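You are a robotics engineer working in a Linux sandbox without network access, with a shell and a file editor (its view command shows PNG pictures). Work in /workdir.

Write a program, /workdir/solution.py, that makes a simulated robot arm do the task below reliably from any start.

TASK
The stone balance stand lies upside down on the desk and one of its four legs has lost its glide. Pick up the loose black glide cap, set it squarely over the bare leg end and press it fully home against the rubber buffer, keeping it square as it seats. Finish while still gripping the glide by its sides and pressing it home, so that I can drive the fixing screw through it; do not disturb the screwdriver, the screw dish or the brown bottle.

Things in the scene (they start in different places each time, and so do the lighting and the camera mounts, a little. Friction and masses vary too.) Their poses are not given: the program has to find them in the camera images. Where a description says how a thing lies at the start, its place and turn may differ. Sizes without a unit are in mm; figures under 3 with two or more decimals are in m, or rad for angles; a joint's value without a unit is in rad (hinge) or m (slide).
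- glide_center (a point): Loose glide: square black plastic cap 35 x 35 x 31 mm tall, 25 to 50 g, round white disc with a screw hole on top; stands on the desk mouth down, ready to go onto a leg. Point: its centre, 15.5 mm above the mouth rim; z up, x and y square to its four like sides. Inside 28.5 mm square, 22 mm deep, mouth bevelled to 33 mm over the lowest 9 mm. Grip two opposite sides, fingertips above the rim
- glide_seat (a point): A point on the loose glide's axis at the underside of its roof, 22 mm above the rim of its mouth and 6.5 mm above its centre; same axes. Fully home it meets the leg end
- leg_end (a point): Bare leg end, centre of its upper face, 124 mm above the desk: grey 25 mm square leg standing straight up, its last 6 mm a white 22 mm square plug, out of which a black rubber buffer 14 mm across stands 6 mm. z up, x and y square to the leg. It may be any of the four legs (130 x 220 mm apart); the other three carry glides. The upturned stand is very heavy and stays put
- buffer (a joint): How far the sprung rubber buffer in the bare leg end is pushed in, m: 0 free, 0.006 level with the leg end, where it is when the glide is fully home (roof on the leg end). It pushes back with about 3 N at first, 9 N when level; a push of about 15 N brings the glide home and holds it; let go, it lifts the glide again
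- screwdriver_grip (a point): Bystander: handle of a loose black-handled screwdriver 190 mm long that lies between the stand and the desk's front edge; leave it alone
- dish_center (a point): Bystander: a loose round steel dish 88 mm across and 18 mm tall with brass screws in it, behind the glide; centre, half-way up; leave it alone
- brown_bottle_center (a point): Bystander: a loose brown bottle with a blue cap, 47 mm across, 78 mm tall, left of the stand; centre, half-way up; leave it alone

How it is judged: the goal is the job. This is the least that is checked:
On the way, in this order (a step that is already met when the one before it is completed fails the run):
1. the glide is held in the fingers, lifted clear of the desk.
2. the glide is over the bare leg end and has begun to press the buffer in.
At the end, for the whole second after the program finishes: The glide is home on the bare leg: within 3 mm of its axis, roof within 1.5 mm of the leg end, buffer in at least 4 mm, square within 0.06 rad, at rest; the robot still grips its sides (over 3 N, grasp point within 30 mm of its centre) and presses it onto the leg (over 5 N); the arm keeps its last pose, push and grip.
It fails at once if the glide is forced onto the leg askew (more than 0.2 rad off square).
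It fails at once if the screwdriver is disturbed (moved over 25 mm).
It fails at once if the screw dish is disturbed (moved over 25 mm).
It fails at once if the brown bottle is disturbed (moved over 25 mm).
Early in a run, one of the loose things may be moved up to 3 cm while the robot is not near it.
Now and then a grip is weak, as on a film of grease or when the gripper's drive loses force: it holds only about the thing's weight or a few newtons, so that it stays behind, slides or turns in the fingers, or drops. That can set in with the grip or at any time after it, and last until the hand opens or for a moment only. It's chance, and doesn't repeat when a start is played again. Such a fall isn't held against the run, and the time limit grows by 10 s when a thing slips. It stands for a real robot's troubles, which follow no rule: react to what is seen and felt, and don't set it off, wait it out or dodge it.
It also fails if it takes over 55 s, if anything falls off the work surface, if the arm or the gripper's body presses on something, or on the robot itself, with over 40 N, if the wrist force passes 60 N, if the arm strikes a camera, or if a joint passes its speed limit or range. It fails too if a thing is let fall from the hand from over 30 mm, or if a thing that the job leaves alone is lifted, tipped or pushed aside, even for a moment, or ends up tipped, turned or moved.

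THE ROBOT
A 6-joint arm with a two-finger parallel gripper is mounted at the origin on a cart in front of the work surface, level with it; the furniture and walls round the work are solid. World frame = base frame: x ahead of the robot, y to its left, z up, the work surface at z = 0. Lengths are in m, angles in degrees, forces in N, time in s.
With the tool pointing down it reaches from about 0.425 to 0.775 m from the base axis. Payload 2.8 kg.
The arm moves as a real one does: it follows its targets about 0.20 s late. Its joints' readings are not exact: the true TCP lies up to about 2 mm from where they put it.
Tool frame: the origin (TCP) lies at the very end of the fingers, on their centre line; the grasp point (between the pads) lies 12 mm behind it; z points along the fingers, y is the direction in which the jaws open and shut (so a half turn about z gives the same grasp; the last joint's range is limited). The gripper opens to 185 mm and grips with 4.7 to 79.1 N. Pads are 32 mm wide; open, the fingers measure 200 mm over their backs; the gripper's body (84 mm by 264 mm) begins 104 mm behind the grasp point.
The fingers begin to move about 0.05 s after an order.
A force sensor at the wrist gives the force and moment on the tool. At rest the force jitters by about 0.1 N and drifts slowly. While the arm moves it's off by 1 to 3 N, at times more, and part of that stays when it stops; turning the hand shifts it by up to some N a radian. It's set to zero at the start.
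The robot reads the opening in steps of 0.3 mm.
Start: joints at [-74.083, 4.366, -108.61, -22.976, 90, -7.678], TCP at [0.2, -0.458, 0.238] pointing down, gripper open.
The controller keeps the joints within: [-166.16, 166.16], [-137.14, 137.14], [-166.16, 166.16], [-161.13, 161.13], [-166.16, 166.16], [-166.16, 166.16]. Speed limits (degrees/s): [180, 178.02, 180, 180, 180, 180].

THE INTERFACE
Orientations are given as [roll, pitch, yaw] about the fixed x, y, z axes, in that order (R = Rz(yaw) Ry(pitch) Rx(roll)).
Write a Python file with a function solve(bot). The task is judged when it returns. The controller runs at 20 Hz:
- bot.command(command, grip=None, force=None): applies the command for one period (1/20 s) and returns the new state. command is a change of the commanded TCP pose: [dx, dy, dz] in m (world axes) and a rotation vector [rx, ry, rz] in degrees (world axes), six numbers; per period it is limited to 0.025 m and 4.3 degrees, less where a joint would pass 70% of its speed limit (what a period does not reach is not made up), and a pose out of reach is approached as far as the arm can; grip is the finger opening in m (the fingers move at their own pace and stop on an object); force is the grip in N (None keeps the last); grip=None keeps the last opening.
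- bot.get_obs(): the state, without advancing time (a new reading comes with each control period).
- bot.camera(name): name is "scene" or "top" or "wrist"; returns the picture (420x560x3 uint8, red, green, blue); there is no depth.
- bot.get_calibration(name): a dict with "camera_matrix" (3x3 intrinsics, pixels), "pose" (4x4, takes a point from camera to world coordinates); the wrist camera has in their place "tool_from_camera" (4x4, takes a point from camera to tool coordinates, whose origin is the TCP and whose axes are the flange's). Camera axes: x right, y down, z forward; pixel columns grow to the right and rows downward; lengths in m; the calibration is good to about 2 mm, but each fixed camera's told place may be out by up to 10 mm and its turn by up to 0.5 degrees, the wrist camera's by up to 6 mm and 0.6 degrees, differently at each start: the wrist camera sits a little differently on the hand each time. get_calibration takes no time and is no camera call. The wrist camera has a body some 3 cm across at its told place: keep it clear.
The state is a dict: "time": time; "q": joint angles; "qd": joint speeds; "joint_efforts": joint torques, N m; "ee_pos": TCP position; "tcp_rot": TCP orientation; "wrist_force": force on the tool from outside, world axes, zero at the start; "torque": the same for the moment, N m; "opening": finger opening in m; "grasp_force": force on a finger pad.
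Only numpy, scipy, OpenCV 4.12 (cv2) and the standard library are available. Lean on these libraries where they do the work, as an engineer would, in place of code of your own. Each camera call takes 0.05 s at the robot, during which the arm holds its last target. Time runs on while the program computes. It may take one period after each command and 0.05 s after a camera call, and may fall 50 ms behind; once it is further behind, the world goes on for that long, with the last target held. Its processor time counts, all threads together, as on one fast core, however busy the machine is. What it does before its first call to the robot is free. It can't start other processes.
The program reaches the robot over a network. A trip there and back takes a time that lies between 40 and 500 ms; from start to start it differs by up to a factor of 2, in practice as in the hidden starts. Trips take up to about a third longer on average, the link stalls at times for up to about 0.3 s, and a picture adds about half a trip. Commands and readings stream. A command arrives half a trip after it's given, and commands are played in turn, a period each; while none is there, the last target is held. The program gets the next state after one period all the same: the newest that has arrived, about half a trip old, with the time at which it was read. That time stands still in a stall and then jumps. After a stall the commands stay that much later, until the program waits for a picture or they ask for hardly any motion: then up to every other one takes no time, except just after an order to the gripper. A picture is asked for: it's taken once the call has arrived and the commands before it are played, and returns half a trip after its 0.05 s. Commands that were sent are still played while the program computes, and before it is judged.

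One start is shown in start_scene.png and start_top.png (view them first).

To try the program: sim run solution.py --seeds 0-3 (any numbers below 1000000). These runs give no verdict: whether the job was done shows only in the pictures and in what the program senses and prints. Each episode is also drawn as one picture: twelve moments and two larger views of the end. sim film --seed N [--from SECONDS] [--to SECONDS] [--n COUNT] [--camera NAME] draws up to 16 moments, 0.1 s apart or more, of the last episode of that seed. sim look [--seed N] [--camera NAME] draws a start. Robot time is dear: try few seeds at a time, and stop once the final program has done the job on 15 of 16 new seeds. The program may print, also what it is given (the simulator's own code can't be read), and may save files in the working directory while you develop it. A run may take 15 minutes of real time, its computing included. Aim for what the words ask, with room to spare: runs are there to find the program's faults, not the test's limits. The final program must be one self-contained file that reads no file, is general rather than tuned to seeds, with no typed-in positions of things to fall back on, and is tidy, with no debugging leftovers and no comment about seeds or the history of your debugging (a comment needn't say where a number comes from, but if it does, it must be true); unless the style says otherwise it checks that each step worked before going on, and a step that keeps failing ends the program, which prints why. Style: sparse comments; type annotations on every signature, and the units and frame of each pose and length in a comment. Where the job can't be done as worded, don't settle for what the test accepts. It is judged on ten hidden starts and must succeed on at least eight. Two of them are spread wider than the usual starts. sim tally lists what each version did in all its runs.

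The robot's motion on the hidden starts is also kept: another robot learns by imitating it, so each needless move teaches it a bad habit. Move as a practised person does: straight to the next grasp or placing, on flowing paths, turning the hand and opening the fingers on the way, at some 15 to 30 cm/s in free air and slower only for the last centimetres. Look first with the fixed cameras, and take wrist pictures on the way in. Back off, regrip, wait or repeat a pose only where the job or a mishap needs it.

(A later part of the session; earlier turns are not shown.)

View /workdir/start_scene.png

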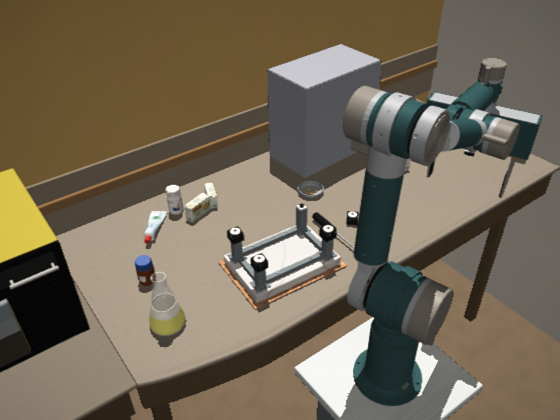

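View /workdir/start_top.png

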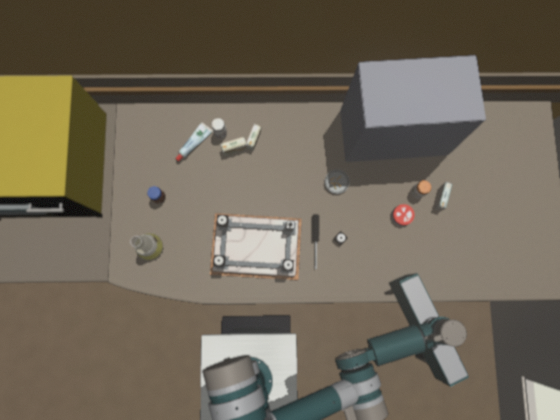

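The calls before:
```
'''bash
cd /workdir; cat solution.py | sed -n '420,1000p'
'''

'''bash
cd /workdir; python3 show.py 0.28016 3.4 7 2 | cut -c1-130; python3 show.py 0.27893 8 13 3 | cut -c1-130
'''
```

```text
    return None


def overlap(view: View, glide: Array, blob: Array, origin: Array) -> float:
    """Intersection over union of the glide's black parts and a mask whose first pixel lies at origin."""
    def fill(points: Array, value: int) -> None:
        pixels = np.round((view.project(points, glide) - origin) * 16).astype(np.int32)
        cv2.fillConvexPoly(drawn, cv2.convexHull(pixels), value, cv2.LINE_AA, 4)

    drawn = np.zeros(blob.shape, np.uint8)
    fill(BODY_CORNERS, 255)
    eye = np.linalg.solve(glide, view.camera[:, 3])[:3]
    if eye[2] < -np.abs(eye[:2]).max():
        hidden = eye[:2] / eye[2] * ROOF_HEIGHT * 0.6
        low, high = -ROOF_HALF + np.maximum(hidden, 0), ROOF_HALF + np.minimum(hidden, 0)
        fill(np.array(list(product(*zip(low, high), [ROOF_HEIGHT]))), 0)
    elif eye[2] > BODY_HEIGHT:
        ring = DISC_RADIUS * np.exp(2j * np.pi * np.arange(12) / 12)
        fill(np.array([(p.real, p.imag, z) for p in ring for z in (BODY_HEIGHT, DISC_HEIGHT)]), 0)
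    return float(np.sum((drawn > 160) & blob) / max(np.sum((drawn > 160) | blob), 1))


def explain_blob(view: View, blob: Array, origin: Array, stand: Stand) -> tuple[float, Array]:
    """Overlap and world pose (y level) of the resting glide that best accounts for a dark mask."""
    moments = cv2.moments(cv2.convexHull(cv2.findNonZero(blob.astype(np.uint8))))
    pixel = origin + np.array([moments["m10"], moments["m01"]]) / moments["m00"]
    reach = stand.distance(view.point_at(pixel, SLAB_HEIGHT)[:2])
    support = SLAB_HEIGHT if reach < SLAB_MARGIN else 0.0
    leaning = reach < SLAB_MARGIN + 0.025
    guesses = []
    for pitch, yaw in product(np.linspace(0, np.pi, 7 if leaning else 3), np.arange(24) * np.pi / 12):
        glide = upright((0, 0), 0, yaw) @ pitched(pitch)
        centre = (glide @ BODY_CENTRE)[:3]
        glide = shifted(glide, view.point_at(pixel, support + centre[2] - lowest_corner(glide)) - centre)
        if pitch > 0.6 or shows_hole(view, glide):
            guesses.append(glide)
    fits = []
    for guess in sorted(guesses, key=lambda glide: -overlap(view, glide, blob, origin))[:6]:
        pivot = upright((guess @ BODY_CENTRE)[:2], (guess @ BODY_CENTRE)[2], yaw_of(guess))
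        glide, agreement = fit_outline(view, guess, body_outline, [0.004, 0.004, FIXED, FIXED, FIXED, 0.15],
                                       (3, 2), pivot)
        distinct = agreement > 0.45 and all(np.median(find_edges(view, view.project(p, glide), n, 2.5)[1])
                                            for p, n in body_edges(view, glide))
        fits.append((overlap(view, glide, blob, origin) * distinct, glide))
    return max(fits, key=lambda fit: fit[0])


def find_fallen(view: View, stand: Stand, fingers: list[Array], near: Array, within: float) -> Array | None:
    """World pose of the glide, however it has come to rest, within a distance (m) of a world xy."""
    blocks = stand.blocks() + fingers
    # The opening wipes out the thin bright line round the glide's shoulder.
    brightest = cv2.morphologyEx(cv2.GaussianBlur(view.image, (0, 0), 0.6).max(axis=2), cv2.MORPH_OPEN, np.ones((3, 3)))
    best, found = 0.6, None
    for share in (0.2, 0.3, 0.42):
        dark = (brightest < share * np.percentile(brightest, 85)).astype(np.uint8)
        _, labels, boxes, centres = cv2.connectedComponentsWithStats(dark)
        for label, ((left, top, width, height, area), pixel) in enumerate(zip(boxes, centres)):
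            place = view.point_at(pixel, GLIDE_HALF)
            size = view.pixel_size(pose(place))
            if (not label or not 0.028 < min(width, height) * size <= max(width, height) * size < 0.07
                    or area * size ** 2 < 0.0004 or np.linalg.norm(place[:2] - near) > within
                    or view.covered(pixel, blocks)):
                continue
            blob = np.pad(labels[top:top + height, left:left + width] == label, 12)
            score, glide = explain_blob(view, blob, np.array([left, top]) - 12, stand)
            if score > best:
                best, found = score, glide
    return found


def measure_held(view: View, expected: Array) -> Array | None:
    """World pose of the glide between the pads, where it may have slid or turned."""
    discs = find_rings(view, expected @ pose([0, 0, DISC_HEIGHT]), 0.03, DISC_RINGS)
    if not discs:
        return None
    disc = discs[0][1]
    ray = disc[:3, 3] - view.camera[:3, 3]
    glide, best = None, 0.68
    for pitch, farther in product((0, -0.15, 0.15, -0.3, 0.3, -0.45, 0.45), (0, 0.05)):
        start = shifted(disc, ray * farther) @ pitched(pitch) @ pose([0, 0, -DISC_HEIGHT])
        fit, agreement = fit_outline(view, start, held_outline, [0.01, 0.003, 0.01, FIXED, 0.2, 0.1])
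        if agreement > best + 0.05 * (glide is not None):
            glide, best = fit, agreement
        if best > 0.9:
            break
    if glide is None:
        return None
    change = np.linalg.solve(expected, glide)
    if abs(change[2, 3]) > 0.003 or tilt_of(change) > 0.035:
        return glide
    # It has not slid, so its height and tilt are better known from the grasp than from the picture.
    start = expected @ upright(change[:2, 3], 0, yaw_of(change))
    return fit_outline(view, start, held_outline, [0.003, 0.003, FIXED, FIXED, FIXED, 0.1], (3, 2))[0]


def measure_leg(view: View, guess: Array, held: Array) -> Array | None:
    """World xy (m) of the bare leg near a guess, if the held glide (world pose) does not hide it."""
    plane = upright(guess, LEG_HEIGHT + BUFFER_TRAVEL / 2)
    held_pixel = view.project(np.array([0, 0, DISC_HEIGHT]), held)
    for score, spot in find_rings(view, plane, 0.035, BUFFER_RINGS)[:4]:
        if score < 0.5 or np.linalg.norm(view.project(spot[:3, 3]) - held_pixel) * view.pixel_size(held) < 0.025:
            continue
        leg, agreement = fit_outline(view, upright(spot[:2, 3], LEG_HEIGHT), buffer_outline,
                                     [0.005, 0.005] + [FIXED] * 4, (2, 2))
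        if agreement > 0.75:
            return leg[:2, 3]
    return None


def find_clutter(view: View, plane: Array, half: float, step: float) -> tuple[Array, Array]:
    """Mask of what differs from the prevailing surface other than by shade, and its places (m, plane frame)."""
    colour = np.log(cv2.GaussianBlur(view.image.astype(np.float32), (0, 0), 1.0) + 4)
    flat, places = view.rectify(colour, plane, half, step)
    change = flat - np.median(flat[np.abs(places).max(axis=2) < 0.09], axis=0)
    shade = change.mean(axis=2)
    return (np.linalg.norm(change - shade[..., None], axis=2) > 0.09) | (shade < -1.3), places


def grip_height(glide: Array, stand: Stand, yaw: float) -> float:
    """Height (m, world) of the fingertips for a grasp from above with the given tool yaw."""
    centre = glide @ BODY_CENTRE
    height = centre[2] + GRIP_HEIGHT - BODY_CENTRE[2]
    if stand.distance(centre[:2]) < SLAB_MARGIN:
        return max(height, RAIL_HEIGHT + 0.004)
    return max(height, HIGH_GRIP_HEIGHT * (body_gap(stand.legs - centre[:2], yaw) < 0.035))


def choose_grasp(close: View, top: View, glide: Array, stand: Stand, yaw_now: float) -> float:
    """The tool yaw, square to the glide, that keeps fingers and gripper body clear with the least turning."""
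    xy, z = (glide @ BODY_CENTRE)[:2], lowest_corner(glide)
    small, near = find_clutter(close, upright(xy, z + 0.012), 0.09, 0.003)
    clutter, far = find_clutter(top, upright(xy, 0), 0.3, 0.006)
    bulky = cv2.morphologyEx(clutter.astype(np.uint8), cv2.MORPH_OPEN, np.ones((17, 17), np.uint8)) > 0
    bulky &= (far[..., 0] > 0) & (stand.distance(far + xy) > 0.08)

    def cost(yaw: float) -> float:
        turning = abs(yaw - yaw_now) + abs(yaw - nearest_square(stand.yaw, 0.0))
        crowding = max(0.0, 0.012 - stand.finger_gap(xy, yaw, grip_height(glide, stand, yaw)))
        if z > 0.02:
            return turning + 2000 * crowding
        across, along = np.moveaxis(np.abs(near @ upright((0, 0), 0, yaw)[:2, :2]), 2, 0)
        fingers = small[(across < PAD_HALF + 0.008) & (along > 0.027) & (along < 0.048)].mean()
        gap = min(body_gap(far[bulky], yaw), body_gap(stand.legs - xy, yaw) - 0.02)
        return turning + 2000 * crowding + 10 * fingers + 400 * np.clip(0.025 - gap, 0, 0.04)

    middle = nearest_square(yaw_of(glide), 0.0)
    return min((middle - QUARTER, middle, middle + QUARTER), key=cost)


def choose_spot(top: View, stand: Stand, desk: Array) -> Array:
    """Level world pose of a free place near a bare desk point (xy, m); the hand has room to lean along its -x."""
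    clutter, places = find_clutter(top, upright(desk, 0), 0.36, 0.01)
    clutter, places = clutter & (np.linalg.norm(places, axis=2) > 0.035), places + desk

    def cost(spot: Array) -> float:
        local = (places - spot[:2, 3]) @ spot[:2, :2]
        under_hand = (np.abs(local[..., 0] + 0.13) < 0.08) & (np.abs(local[..., 1]) < 0.16)
        beyond_base = local[..., 1] < 0
        return (30 * clutter[np.linalg.norm(local, axis=2) < 0.075].mean()
                + 10 * np.sum(clutter & under_hand & beyond_base) / max(np.sum(under_hand), 1)
                + 100 * max(0.0, 0.08 - stand.distance(places[under_hand]).min(initial=1.0))
                + 10 * max(0.0, 0.18 - stand.distance(spot[:2, 3])) + np.linalg.norm(spot[:2, 3] - desk))

    bearings = np.arctan2(desk[1], desk[0]) + np.linspace(-0.3, 0.3, 13)
    return min((upright(radius * np.array([np.cos(b), np.sin(b)]), 0, b + QUARTER)
                for radius in np.linspace(0.48, 0.62, 8) for b in bearings), key=cost)


def body_gap(points: Array, yaw: float) -> float:
    """Least level distance (m) from the gripper's body to points given relative to the TCP in world axes."""
    gaps = np.abs(points @ upright((0, 0), 0, yaw)[:2, :2]) - BODY_HALF
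    return float(np.min(np.linalg.norm(np.maximum(gaps, 0), axis=1) + np.minimum(gaps.max(axis=1), 0), initial=np.inf))


# Motion

class Arm:
    def __init__(self, bot: Any) -> None:
        self.bot = bot
        self.state = bot.get_obs()
        self.target = self.tool  # commanded TCP pose (m, world)
        self.carrying = False
        self.trips: list[float] = []
        calibration = bot.get_calibration("wrist")
        self.matrix = calibration["camera_matrix"]
        self.mount = refine_mount(View(self.picture("wrist"), self.matrix, calibration["tool_from_camera"]),
                                  self.state["opening"])

    @property
    def tool(self) -> Array:
        """Measured TCP pose (m, world)."""
        turn = Rotation.from_euler("xyz", self.state["tcp_rot"], degrees=True)
        return pose(self.state["ee_pos"], turn.as_rotvec())

    @property
    def push(self) -> float:
        """Force with which the hand presses down."""
        return float(self.state["wrist_force"][2])

    @property
    def weak(self) -> bool:
        return bool(self.state["grasp_force"] < 0.4 * GRIP_FORCE)

    @property
    def delay(self) -> int:
        """Periods from a command until its effect is read."""
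        return int((np.median(self.trips) + 0.3) / PERIOD)

    def fingers(self) -> list[Array]:
        """Corners (m, world) of boxes round the two fingers."""
        offset = self.state["opening"] / 2 + 0.008
        return [box(self.tool @ pose([0, y, 0]), PAD_HALF, 0.01, -0.1, 0) for y in (-offset, offset)]

    def step(self, target: Array, opening: float | None = None) -> None:
        """One period towards a TCP pose (m, world), with an optional new opening (m)."""
        change = np.r_[target[:3, 3] - self.target[:3, 3], np.degrees(turn_between(self.target, target))]
        self.state = self.bot.command(change, grip=opening, force=None if opening is None else GRIP_FORCE)
        self.target = target
        self.carrying &= opening is None
        if self.carrying and self.state["opening"] < EMPTY_OPENING:
            self.carrying = False
            raise Dropped("the glide slipped out of the fingers")

    def hold(self, periods: int) -> None:
        for _ in range(periods):
            self.step(self.target)

    def move(self, goal: Array, path: Array | None = None, opening: float | None = None,
             turn_span: tuple[float, float] = (0.0, 1.0), creep: tuple[float, float] = (0.0, SPEED),
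             watch: Callable[[], None] | None = None, acceleration: float = ACCELERATION) -> None:
        """Follow a path (m, world) to a TCP pose, turning over a share of the path's length.

        creep is a final length (m) and the speed (m/s) at which it is covered; watch runs each period.
        """
        start = self.target
        path = np.array([start[:3, 3], goal[:3, 3]]) if path is None else path
        turn = turn_between(start, goal)
        lengths = np.r_[0, np.cumsum(np.linalg.norm(np.diff(path, axis=0), axis=1) + 1e-9)]

        def turned(share: Array) -> Array:
            u = np.clip((share - turn_span[0]) / (turn_span[1] - turn_span[0]), 0, 1)
            return u * u * (3 - 2 * u)

        share = np.linspace(0, 1, 401)
        done = (share[1:] + share[:-1]) / 2 * lengths[-1]
        left = lengths[-1] - done
        approach = creep[1] ** 2 + 2 * acceleration * np.maximum(left - creep[0], 0)
        speed = np.minimum(SPEED, np.sqrt(np.minimum(2 * acceleration * np.minimum(done, left), approach)))
        spans = np.maximum(lengths[-1] / 400 / speed, np.diff(turned(share)) * np.linalg.norm(turn) / TURN_RATE)
        times = np.r_[0, np.cumsum(spans)]
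        ticks = np.arange(-1, np.ceil(times[-1] / PERIOD) + 3) * PERIOD
        for s in gaussian_filter1d(np.interp(ticks, times, share), 1.0, mode="nearest", radius=2)[1:]:
            target = pose([0, 0, 0], turn * turned(s)) @ start
            target[:3, 3] = [np.interp(s * lengths[-1], lengths, axis) for axis in path.T]
            self.step(target, opening)
            opening = None
            if watch:
                watch()

    def move_over(self, goal: Array, height: float, cuts: tuple[float, float], **options: Any) -> None:
        """Rise to a height (m, world), cross and come down; cuts are the level lengths (m) of the two bends."""
        start, end = self.target[:3, 3], goal[:3, 3]
        up, over = np.r_[start[:2], height], np.r_[end[:2], height]
        middle = up + (over - up) * cuts[0] / sum(cuts)
        path = np.vstack([rounded(start, up, middle, np.inf, cuts[0]), rounded(middle, over, end, cuts[1], np.inf)])
        self.move(goal, path, **options)

    def back_off(self) -> None:
        """Take back at once whatever descent has been commanded but not yet made."""
        clear = self.tool[2, 3] + 0.004
        while self.target[2, 3] < clear - 1e-6:
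            self.step(shifted(self.target, [0, 0, min(0.012, clear - self.target[2, 3])]))

    def guard(self) -> None:
        if self.push > CONTACT_FORCE:
            self.back_off()
            raise Mishap("the hand met something on its way down")

    def picture(self, name: str) -> Array:
        asked = self.bot.get_obs()["time"]
        image = self.bot.camera(name)
        self.state = self.bot.get_obs()
        self.trips.append((self.state["time"] - asked - PERIOD) / 1.5)
        return image

    def look(self, settle: int = 5, loaded: bool = False) -> View:
        """Wrist picture in the world frame; unless loaded, later moves count from the pose measured here."""
        self.hold(settle)
        image = self.picture("wrist")
        if not loaded:
            self.target = self.tool
        return View(image, self.matrix, self.tool @ self.mount)

    def survey(self) -> View:
        calibration = self.bot.get_calibration("top")
        return View(self.picture("top"), calibration["camera_matrix"], calibration["pose"])

    def close(self) -> None:
        self.step(self.target, 0.0)
        for _ in range(40):
            self.hold(1)
            if self.state["opening"] < (GRASP_OPENING - 0.003 if self.state["grasp_force"] > 0.5 else EMPTY_OPENING):
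                break
        if not 0.032 < self.state["opening"] < 0.041:
            raise Mishap("the fingers did not close on the glide's sides")
        self.carrying = True

    def release(self) -> None:
        self.step(self.target, GRASP_OPENING)
        for _ in range(40):
            if self.state["opening"] > GRASP_OPENING - 0.004:
                return
            self.hold(1)
        raise Failure("the fingers do not open")


# The job

class Job:
    def __init__(self, bot: Any) -> None:
        self.arm = Arm(bot)
        for _ in range(3):
            self.top = self.arm.survey()
            stand = find_stand(self.top)
            if stand is not None:
                break
        else:
            raise Failure("the stand's three capped legs are not seen")
        self.stand = stand
        self.glide = spot_glide(self.top, stand)  # where it last lay (m, world); None if unknown
        self.desk = None if self.glide is None else self.glide[:2, 3]  # a point of bare desk (m, world)
        self.held = IDENTITY  # glide's pose in the tool frame (m)

    def run(self) -> None:
        for _ in range(ATTEMPTS):
            try:
                if self.glide is None:
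                    self.search()
                self.pick()
                if tilt_of(self.glide) > LEVEL:
                    print("The glide lies toppled; standing it up.")
                    self.stand_up()
                    continue
                if not self.on_leg():
                    self.carry()
                    self.lower()
                self.seat()
                return
            except Mishap as mishap:
                print(f"Trying again: {mishap}.")
                self.recover(mishap)
        raise Failure(f"the glide is not home after {ATTEMPTS} attempts")

    def seated(self, gap: float) -> Array:
        """World pose of the glide square on the leg, a gap (m) short of home."""
        return upright(self.stand.legs[0], HOME_HEIGHT + gap, nearest_square(self.stand.yaw, 0.0))

    def hand_for(self, glide: Array) -> Array:
        """TCP pose that brings the held glide to a pose (both m, world)."""
        return glide @ np.linalg.inv(self.held)

    def on_leg(self) -> bool:
        return bool(self.glide[2, 3] > HOME_HEIGHT - 0.01)

    def pick(self) -> None:
        """Look at the glide from close above, then grip it."""
        arm, xy = self.arm, (self.glide @ BODY_CENTRE)[:2]
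        start, standing = arm.target[:3, 3], tilt_of(self.glide) < LEVEL
        astride = standing and np.linalg.norm(xy - start[:2]) < 0.006 and start[2] < self.glide[2, 3] + BODY_HEIGHT
        if not astride:
            height, yaw = lowest_corner(self.glide) + GLIDE_LOOK_HEIGHT, self.grasp_yaw(self.top)
            for opening in (LOOK_OPENING, NARROW_LOOK_OPENING):
                if self.stand.finger_gap(xy, yaw, height, opening) > 0.022:
                    break
            else:
                height, opening = max(height, CLEAR_HEIGHT), LOOK_OPENING
            goal = upright(xy, height, yaw) @ DOWN
            if start[2] < height:
                corner, turn_span = np.r_[start[:2], height], (0.5, 1.0)
            else:
                corner, turn_span = np.r_[xy, height + min(0.07, np.linalg.norm(xy - start[:2]) / 3)], (0.0, 0.85)
            arm.move(goal, rounded(start, corner, goal[:3, 3], 0.25, 0.07), opening, turn_span)
        view = arm.look(0 if astride else 5)
        seen = measure_glide(view, self.glide, 0.01 if astride else 0.06, self.stand) if standing else None
        if seen is None and not astride:
            seen = find_fallen(view, self.stand, arm.fingers(), xy, 0.08)
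        self.glide = seen
        if seen is None:
            raise Mishap("the glide is not seen below the hand")
        self.grasp(nearest_square(yaw_of(seen), yaw_of(arm.target @ DOWN)) if astride else self.grasp_yaw(view))

    def grasp_yaw(self, view: View) -> float:
        """Tool yaw for the grasp; a glide on its side must be held across its own axis."""
        if np.sin(tilt_of(self.glide)) < LEVEL:
            return choose_grasp(view, self.top, self.glide, self.stand, yaw_of(self.arm.target @ DOWN))
        return float(np.arctan(np.tan(yaw_of(self.glide))))

    def grasp(self, yaw: float) -> None:
        arm, xy, tilt = self.arm, (self.glide @ BODY_CENTRE)[:2], tilt_of(self.glide)
        room = self.stand.distance(xy)
        if np.sin(tilt) < LEVEL:
            self.glide = self.glide @ pose([0, 0, 0], self.glide[2, :3] * (yaw - yaw_of(self.glide)))
        height = grip_height(self.glide, self.stand, yaw)
        if not self.on_leg() and self.stand.finger_gap(xy, yaw, height) < 0:
            raise Failure("the glide lies too close to the stand for the fingers to get round it")
        lean = UPTURNED_TILT if tilt > np.pi - LEVEL and room > 0.19 else 0.0
        goal = upright(xy, height, yaw) @ pitched(lean) @ DOWN
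        start = arm.target[:3, 3]
        corner = np.r_[xy, max(height, start[2] - 0.006)]
        level = np.linalg.norm(xy - start[:2]) + 0.025  # m of path within which the hand lines up
        arm.move(goal, rounded(start, corner, goal[:3, 3], 0.05, 0.024), GRASP_OPENING,
                 (0, level / (level + max(0.0, start[2] - height - 0.025))),
                 (0.025, 0.07) if room > 0.07 else (0.05, 0.05), arm.guard, 0.7 * ACCELERATION)
        arm.hold(3)
        self.grip()

    def grip(self) -> None:
        self.arm.close()
        self.held = np.linalg.solve(self.arm.tool, self.glide)
        self.held[1, 3] = 0.0

    def carry(self) -> None:
        """Lift the glide and bring it to just short of the leg, so that both are in the wrist picture."""
        arm = self.arm

        def watch_grip() -> None:
            if arm.weak and np.linalg.norm(arm.target[:2, 3] - self.glide[:2, 3]) < 0.06:
                raise Mishap("the grip is weak")

        viewpoint = self.seated(ROOF_HEIGHT + LEG_LOOK_HEIGHT) @ pose([-LEG_LOOK_BACK, 0, 0])
        goal, start = self.hand_for(viewpoint), arm.target[:3, 3]
        cut = float(np.clip(2 * (self.stand.distance(start[:2]) - 0.06), 0.005, 0.2))
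        arm.move(goal, rounded(start, np.r_[start[:2], goal[2, 3]], goal[:3, 3], np.inf, cut),
                 turn_span=(0.25 if cut > 0.05 else 0.6, 1), watch=watch_grip)
        for retry in range(2):
            if retry:
                arm.move(arm.target @ pose([-0.02, 0, -0.01]))
            view = arm.look(6)
            glide = measure_held(view, arm.tool @ self.held)
            leg = None if glide is None else measure_leg(view, self.stand.legs[0], glide)
            if leg is not None:
                self.held = np.linalg.solve(arm.tool, glide)
                self.stand.legs += leg - self.stand.legs[0]
                return
        raise Mishap("the held glide or the bare leg is not seen clearly")

    def fit_to_press(self) -> bool:
        """Whether the grip is firm, square and low enough on the glide's sides."""
        hand = np.linalg.inv(self.held)
        return (not self.arm.weak and abs(hand[0, 3]) < 0.007 and 0.003 < hand[2, 3] < 0.016
                and tilt_of(hand @ DOWN) < 0.1)

    def lower(self) -> None:
        arm = self.arm
        goal = self.hand_for(self.seated(PRESS_START if self.fit_to_press() else BUFFER_TRAVEL))
        corner = np.r_[goal[:2, 3], arm.target[2, 3]]
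        arm.move(goal, rounded(arm.target[:3, 3], corner, goal[:3, 3], 0.05, 0.018), None,
                 (0, 0.5), (0.028, 0.04), arm.guard, ACCELERATION / 2)

    def seat(self) -> None:
        for _ in range(ATTEMPTS):
            if self.fit_to_press():
                start = self.hand_for(self.seated(PRESS_START))
                if not np.allclose(self.arm.target, start, atol=1e-4):
                    self.arm.move(start, turn_span=(0, 0.5), creep=(0.02, 0.025))
                if self.press(BUFFER_FORCE) and self.looks_home() and self.press():
                    return
            print("Taking a fresh grip on the leg.")
            self.regrip()
        raise Failure("the glide does not go home on the leg")

    def press(self, expected: float = 0.0) -> bool:
        """Push on until the force is reached; false if the fingers slide or the glide stops short of home.

        expected is the force that commands already sent will bring.
        """
        arm, home = self.arm, self.hand_for(self.seated(0))
        # The arm yields outwards under the load, so the push leans in towards the base.
        direction = np.r_[-PRESS_LEAN * home[:2, 3] / np.linalg.norm(home[:2, 3]), -1.0]
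        depths = [0.0] * arm.delay
        for count in range(120):
            short = arm.tool[2, 3] - home[2, 3]
            if short > BUFFER_TRAVEL:
                arm.guard()
            if arm.weak or short < -0.004:
                return False
            unseen = STIFFNESS * sum(depths[-arm.delay:])
            in_transit = expected > 0 and count < arm.delay
            if -3.5 < arm.push - PRESS_FORCE < 8 and abs(unseen) < 4 and not in_transit:
                return bool(short < 0.004)
            lacking = PRESS_FORCE - max(arm.push, expected * in_transit) - unseen
            depths.append(0.0 if -5 < lacking < 0 else float(np.clip(0.3 * lacking / STIFFNESS, -0.0004, 0.0002)))
            arm.step(shifted(arm.target, direction * depths[-1]))
        return False

    def looks_home(self) -> bool:
        arm = self.arm
        glide = measure_held(arm.look(0, loaded=True), arm.tool @ self.held)
        if glide is None:
            print("The seated glide is not seen clearly; going by force and depth alone.")
            glide = arm.tool @ self.held
        error = np.linalg.solve(self.seated(0), glide)
        offset, skew = np.linalg.norm(error[:2, 3]), np.linalg.norm(turn_between(IDENTITY, error))
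        print(f"The glide sits {1000 * offset:.1f} mm off the leg's axis, {1000 * error[2, 3]:.1f} mm from home "
              f"and {skew:.3f} rad off square.")
        arm.hold(1)
        return bool(offset < 0.003 and abs(error[2, 3]) < 0.004 and skew < 0.04)

    def regrip(self) -> None:
        """Let the glide rest on the buffer and grip it afresh."""
        arm = self.arm
        self.glide = self.seated(BUFFER_TRAVEL)
        arm.move(self.hand_for(self.glide))
        arm.hold(3)
        arm.release()
        arm.move(shifted(self.glide, [0, 0, GRIP_HEIGHT]) @ DOWN)
        arm.hold(3)
        self.grip()
        glide = measure_held(arm.look(0), arm.tool @ self.held)
        if glide is None:
            raise Mishap("the glide is not seen clearly on the leg")
        self.held = np.linalg.solve(arm.tool, glide)

    def recover(self, mishap: Mishap) -> None:
        """Leave the hand empty and open, ready for another attempt."""
        arm = self.arm
        try:
            if arm.carrying:
                arm.hold(arm.delay)
                self.put_back()
        except Mishap as second:
            mishap = second
        if isinstance(mishap, Dropped):
            if np.linalg.norm(arm.tool[:2, 3] - self.glide[:2, 3]) > 0.03:
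                self.glide = None
            arm.step(arm.target, GRASP_OPENING)
            arm.back_off()
        arm.release()

    def put_back(self) -> None:
        arm = self.arm
        goal = self.hand_for(self.glide)
        far = np.linalg.norm(goal[:2, 3] - arm.target[:2, 3]) > 0.07
        height = max(arm.target[2, 3], goal[2, 3], (CLEAR_HEIGHT + 0.015) * far)
        arm.move_over(goal, height, (0.005, 0.06), turn_span=(0, 0.7), creep=(0.025, 0.06), watch=arm.guard)
        arm.hold(4)

    def search(self) -> None:
        """Look for the glide from above: where the hand is, then round the stand."""
        arm, middle = self.arm, self.stand.legs.mean(axis=0)
        here = arm.tool[:2, 3]
        for xy in (here, middle, (here + middle) / 2 - [0.08, 0.12], middle + [0, -0.35]):
            xy = xy * max(1.0, 0.44 / np.linalg.norm(xy))
            goal = upright(xy, SEARCH_HEIGHT, nearest_square(self.stand.yaw, 0.0)) @ DOWN
            arm.move_over(goal, SEARCH_HEIGHT, (0.03, 0.001), opening=SEARCH_OPENING, turn_span=(0.3, 1))
            view = arm.look(3)
            for guess, half in ((self.seated(BUFFER_TRAVEL), 0.012), (upright(xy, 0), 0.3),
                                (upright(middle, SLAB_HEIGHT), 0.15)):
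                self.glide = measure_glide(view, guess, half, self.stand)
                if self.glide is not None:
                    break
            else:
                self.glide = find_fallen(view, self.stand, arm.fingers(), xy, 0.4)
            if self.glide is not None:
                if not 0.37 < np.linalg.norm(self.glide[:2, 3]) < 0.79:
                    raise Failure("the glide lies out of reach")
                return
        raise Failure("the glide cannot be found")

    def stand_up(self) -> None:
        """Set the toppled glide down on free desk with the hand leaning, so that it rolls towards mouth down."""
        arm = self.arm
        pitch = tilt_of(self.glide) - tilt_of(arm.target @ DOWN)  # the glide's, with the hand plumb
        final = max(0.0, pitch - RIGHTING_TILT)
        spot = choose_spot(self.top, self.stand, self.glide[:2, 3] if self.desk is None else self.desk)

        def resting(angle: float, gap: float = 0.003) -> Array:
            glide = pitched(angle)
            return spot @ shifted(glide, [-(glide @ BODY_CENTRE)[0], 0, gap - lowest_corner(glide)])

        above = self.hand_for(resting(pitch, 0.1))
```

```text
[('wrist', 0.175), ('top', 0.425), ('wrist', 3.4583), ('wrist', 9.25), ('wrist', 13.1)]
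53 3.51 [ 0.6214 -0.3611  0.0699] [ 0.6213 -0.3619  0.0714] [-180.    -0.1  -59.3] [-0.2  0.1 -0.1] 0.1101 0.0 0.048
54 3.57 [ 0.622  -0.3608  0.0695] [ 0.6212 -0.3619  0.0712] [-180.    -0.1  -59.3] [ 0.1  0.1 -0.2] 0.1101 0.0 None
56 3.66 [ 0.624  -0.3599  0.0675] [ 0.6212 -0.3619  0.071 ] [180.   -0.1 -59.3] [ 0.1  0.2 -0.1] 0.1092 0.0 None
58 3.76 [ 0.6257 -0.3591  0.0652] [ 0.6215 -0.3616  0.0709] [180.   -0.1 -59.2] [-0.2  0.  -0.2] 0.0955 0.0 None
60 3.86 [ 0.6267 -0.3587  0.0633] [ 0.6224 -0.3612  0.0702] [180.   -0.1 -58.2] [-0.  -0.4  0.4] 0.0774 0.0 None
62 3.97 [ 0.6274 -0.3584  0.0616] [ 0.6241 -0.3604  0.0685] [180.   -0.1 -54.3] [ 0.1  0.2 -0.5] 0.0571 0.0 None
64 4.07 [ 0.628  -0.3581  0.06  ] [ 0.6255 -0.3597  0.0664] [180.   -0.1 -48.7] [ 0.1  0.7 -0.4] 0.049 0.0 None
66 4.16 [ 0.6284 -0.3579  0.0584] [ 0.6265 -0.3592  0.0646] [180.   -0.1 -42.9] [0.3 0.6 0.5] 0.048 0.0 None
68 4.26 [ 0.6288 -0.3577  0.0569] [ 0.6273 -0.3588  0.0629] [179.9  -0.1 -36.2] [ 0.1  1.2 -0.1] 0.048 0.0 None
70 4.37 [ 0.6292 -0.3575  0.0553] [ 0.628  -0.3585  0.0611] [179.9  -0.1 -28.8] [-0.1  1.9 -0.1] 0.048 0.0 None
72 4.46 [ 0.6295 -0.3574  0.0537] [ 0.6285 -0.3584  0.0596] [179.9  -0.1 -22.5] [0.3 2.3 0. ] 0.048 0.0 None
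74 4.56 [ 0.6297 -0.3573  0.0519] [ 0.6289 -0.3581  0.058 ] [179.9  -0.  -15.6] [-0.4  2.2  0.5] 0.048 0.0 None
76 4.67 [ 0.63   -0.3572  0.05  ] [ 0.6293 -0.358   0.0563] [179.9  -0.   -8.1] [-0.6  2.  -0.2] 0.048 0.0 None
78 4.77 [ 0.6302 -0.3571  0.0478] [ 0.6296 -0.3578  0.0547] [179.9  -0.   -1.2] [-0.4  1.4 -0. ] 0.048 0.0 None
80 4.86 [ 0.6304 -0.357   0.0441] [ 0.6299 -0.3578  0.0532] [179.9  -0.    5.1] [-1.   2.2 -0.2] 0.048 0.0 None
82 4.96 [ 0.6304 -0.357   0.0367] [ 0.6303 -0.3577  0.0514] [179.9  -0.   12. ] [-1.5  2.6  0.1] 0.048 0.0 None
84 5.06 [ 0.6304 -0.357   0.0291] [ 0.6308 -0.3579  0.0494] [179.9  -0.   19.2] [-1.2  2.7  0. ] 0.048 0.0 None
86 5.16 [ 0.6304 -0.357   0.022 ] [ 0.6319 -0.3583  0.0464] [179.8  -0.1  25.1] [-1.7  2.2  0.4] 0.048 0.0 None
88 5.27 [ 0.6304 -0.357   0.0152] [ 0.6332 -0.3591  0.0412] [179.6  -0.2  28.4] [-1.6  2.1 -0.1] 0.048 0.0 None
90 5.36 [ 0.6304 -0.357   0.0099] [ 0.6336 -0.3593  0.0351] [179.5  -0.2  29.6] [-0.8  2.6  0.4] 0.048 0.0 None
92 5.46 [ 0.6304 -0.357   0.0077] [ 0.6323 -0.3584  0.0264] [179.7  -0.1  30.2] [-1.3  2.3 -0.2] 0.048 0.0 None
94 5.57 [ 0.6304 -0.357   0.0074] [ 0.6313 -0.3577  0.0179] [179.9   0.   30.4] [-1.8  2.5 -0.1] 0.048 0.0 None
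96 5.66 [ 0.6304 -0.357   0.0074] [ 0.6309 -0.3574  0.0128] [180.    0.   30.5] [-2.   2.3 -0.5] 0.048 0.0 None
98 5.76 [ 0.6304 -0.357   0.0074] [ 0.6307 -0.3573  0.0099] [180.    0.1  30.5] [-1.6  2.6 -0.3] 0.048 0.0 0.0
100 5.87 [ 0.6304 -0.357   0.0074] [ 0.6308 -0.3574  0.009 ] [179.9   0.   30.5] [-1.8  2.6 -0.2] 0.048 0.0 None
102 5.96 [ 0.6304 -0.357   0.0074] [ 0.6309 -0.3575  0.0089] [179.9   0.   30.5] [-1.9  2.5 -0.2] 0.0415 0.0 None
104 6.07 [ 0.6304 -0.357   0.008 ] [ 0.631  -0.3575  0.0089] [179.9   0.   30.5] [-2.   2.8  0.7] 0.0349 50.0 None
106 6.16 [ 0.6304 -0.3569  0.0118] [ 0.631  -0.3575  0.0088] [179.9   0.   30.5] [-2.3  2.9  1.6] 0.0349 50.0 None
108 6.26 [ 0.6303 -0.3566  0.0204] [ 0.631  -0.3575  0.0088] [179.9   0.   30.5] [-2.3  3.   2. ] 0.0349 50.0 None
110 6.36 [ 0.6299 -0.3554  0.034 ] [ 0.631  -0.3575  0.0088] [179.9   0.   30.5] [-2.3  3.   2.1] 0.0349 50.0 None
112 6.46 [ 0.6288 -0.3524  0.0523] [ 0.6299 -0.3568  0.0096] [-179.9    0.1   30.5] [-1.6  2.6 -1.7] 0.0349 50.0 None
114 6.56 [ 0.6262 -0.3456  0.0747] [ 0.6289 -0.3561  0.0169] [-179.7    0.2   30.5] [-1.4  3.4 -1.7] 0.0349 50.0 None
116 6.66 [ 0.6217 -0.3333  0.0984] [ 0.6284 -0.3554  0.0309] [-179.8    0.2   30.6] [-2.2  3.2 -1.2] 0.0349 50.0 None
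118 6.77 [ 0.6152 -0.3158  0.1192] [ 0.6285 -0.3528  0.0519] [180.    0.   30.6] [-1.4  1.7 -0.6] 0.0349 50.0 None
120 6.86 [ 0.6073 -0.2944  0.1354] [ 0.627  -0.3473  0.0721] [179.9  -0.   30.6] [-1.2  1.9 -0.7] 0.0349 50.0 None
122 6.96 [ 0.5985 -0.2706  0.1471] [ 0.6233 -0.3363  0.0946] [179.8  -0.   30.6] [-1.6  1.3  0. ] 0.0349 50.0 None
[('wrist', 0.2083), ('top', 0.5083), ('wrist', 2.9917), ('wrist', 7.8417), ('wrist', 12.8417)]
135 8.04 [0.5215 0.0303 0.1641] [0.5182 0.0284 0.165 ] [179.9  -0.1   8.1] [ 0.7  2.4 -0.3] 0.0349 50.0 None
138 8.2 [0.5299 0.0332 0.1638] [0.5185 0.0286 0.1649] [179.9  -0.1   8.1] [ 0.7  2.1 -0.3] 0.0349 50.0 None
141 8.34 [0.5435 0.0379 0.162 ] [0.5208 0.0295 0.165 ] [179.9  -0.1   8.1] [ 0.1  2.5 -0.7] 0.0349 50.0 None
144 8.5 [0.5584 0.0431 0.1558] [0.5281 0.032  0.1647] [179.9  -0.1   8.2] [ 0.3  2.2 -0.4] 0.0349 50.0 None
147 8.64 [0.563  0.0447 0.1447] [0.5394 0.0358 0.1635] [179.9  -0.1   8.3] [ 0.8  2.7 -0.3] 0.0349 50.0 None
150 8.79 [0.563  0.0447 0.1371] [0.5528 0.0406 0.1582] [179.9   0.    8.4] [2.2 2.7 0.6] 0.0349 50.0 None
153 8.94 [0.563  0.0447 0.131 ] [0.5597 0.0433 0.148 ] [180.    0.2   8.5] [ 0.7  2.8 -1.2] 0.0349 50.0 None
156 9.09 [0.563  0.0447 0.125 ] [0.5647 0.0438 0.1427] [179.9  -0.3   8.5] [1.1 2.3 0.2] 0.0349 50.0 None
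159 9.25 [0.563  0.0447 0.119 ] [0.5642 0.0439 0.1351] [179.9  -0.2   8.4] [ 0.7  2.9 -0.6] 0.0349 50.0 None
162 9.39 [0.563  0.0447 0.1134] [0.5636 0.044  0.1287] [179.9  -0.1   8.4] [ 0.4  2.8 -0. ] 0.0349 50.0 None
165 9.54 [0.563  0.0447 0.111 ] [0.5634 0.0441 0.1223] [179.9  -0.1   8.4] [ 0.6  2.6 -0.3] 0.0349 50.0 None
168 9.69 [0.5629 0.0447 0.1107] [0.5632 0.044  0.1164] [179.9  -0.1   8.4] [0.4 2.3 1.9] 0.0349 50.0 None
171 9.84 [0.5627 0.0447 0.1102] [0.5634 0.0441 0.1134] [179.9  -0.1   8.4] [-2.9  2.5  5.6] 0.0349 50.0 None
174 9.99 [0.5626 0.0447 0.11  ] [0.5636 0.0441 0.1126] [179.9  -0.2   8.4] [-2.8  2.6  6.3] 0.0349 50.0 None
177 10.15 [0.5625 0.0447 0.1099] [0.5636 0.0441 0.1122] [179.9  -0.2   8.4] [-2.4  2.5  7. ] 0.0349 50.0 None
180 10.3 [0.5623 0.0447 0.1095] [0.5636 0.0441 0.112 ] [179.9  -0.2   8.4] [-2.2  2.5  7.2] 0.0349 50.0 None
183 10.44 [0.5621 0.0447 0.1091] [0.5636 0.0441 0.1119] [179.9  -0.2   8.4] [-2.2  2.5  7.2] 0.0349 50.0 None
186 10.59 [0.562  0.0447 0.1089] [0.5636 0.0441 0.1118] [179.9  -0.3   8.4] [-1.5  2.4  7.3] 0.0349 50.0 None
189 10.75 [0.5619 0.0446 0.1087] [0.5636 0.0441 0.1116] [179.9  -0.3   8.4] [-1.   2.3  7.6] 0.0349 50.0 None
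192 10.89 [0.5618 0.0446 0.1084] [0.5636 0.0441 0.1114] [179.9  -0.3   8.4] [-0.6  2.5  7.8] 0.0349 50.0 None
195 11.04 [0.5616 0.0446 0.1081] [0.5636 0.0441 0.1113] [179.9  -0.3   8.4] [-0.3  2.6  7.8] 0.0349 50.0 None
198 11.2 [0.5615 0.0446 0.1079] [0.5636 0.0441 0.1112] [179.9  -0.4   8.4] [0.2 2.3 8.1] 0.0349 50.0 None
201 11.34 [0.5614 0.0446 0.1076] [0.5636 0.0441 0.111 ] [179.9  -0.4   8.4] [0.7 2.4 8. ] 0.0349 50.0 None
204 11.49 [0.5612 0.0446 0.1073] [0.5636 0.0441 0.1109] [179.9  -0.4   8.4] [1.1 2.4 8.2] 0.0349 50.0 None
207 11.65 [0.5611 0.0446 0.1071] [0.5636 0.0441 0.1107] [179.9  -0.4   8.4] [1.4 2.5 8.4] 0.0349 50.0 None
210 11.79 [0.561  0.0446 0.1069] [0.5636 0.0441 0.1107] [179.9  -0.4   8.4] [ 0.3  2.6 10.6] 0.0349 50.0 None
213 11.94 [0.561  0.0446 0.1068] [0.5636 0.0441 0.1106] [179.9  -0.5   8.4] [-0.8  2.5 12.4] 0.0349 50.0 None
216 12.09 [0.5609 0.0446 0.1066] [0.5636 0.0441 0.1107] [179.8  -0.5   8.4] [-1.9  2.4 13.8] 0.0349 50.0 None
219 12.25 [0.5608 0.0446 0.1065] [0.5636 0.0441 0.1107] [179.8  -0.5   8.4] [-2.3  2.5 14.8] 0.0349 50.0 None
222 12.4 [0.5608 0.0446 0.1064] [0.5636 0.0441 0.1106] [179.8  -0.5   8.4] [-3.   2.4 15.7] 0.0349 50.0 None
225 12.55 [0.5608 0.0446 0.1064] [0.5637 0.0441 0.1107] [179.8  -0.6   8.4] [-3.4  2.4 16.8] 0.0349 50.0 None
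```

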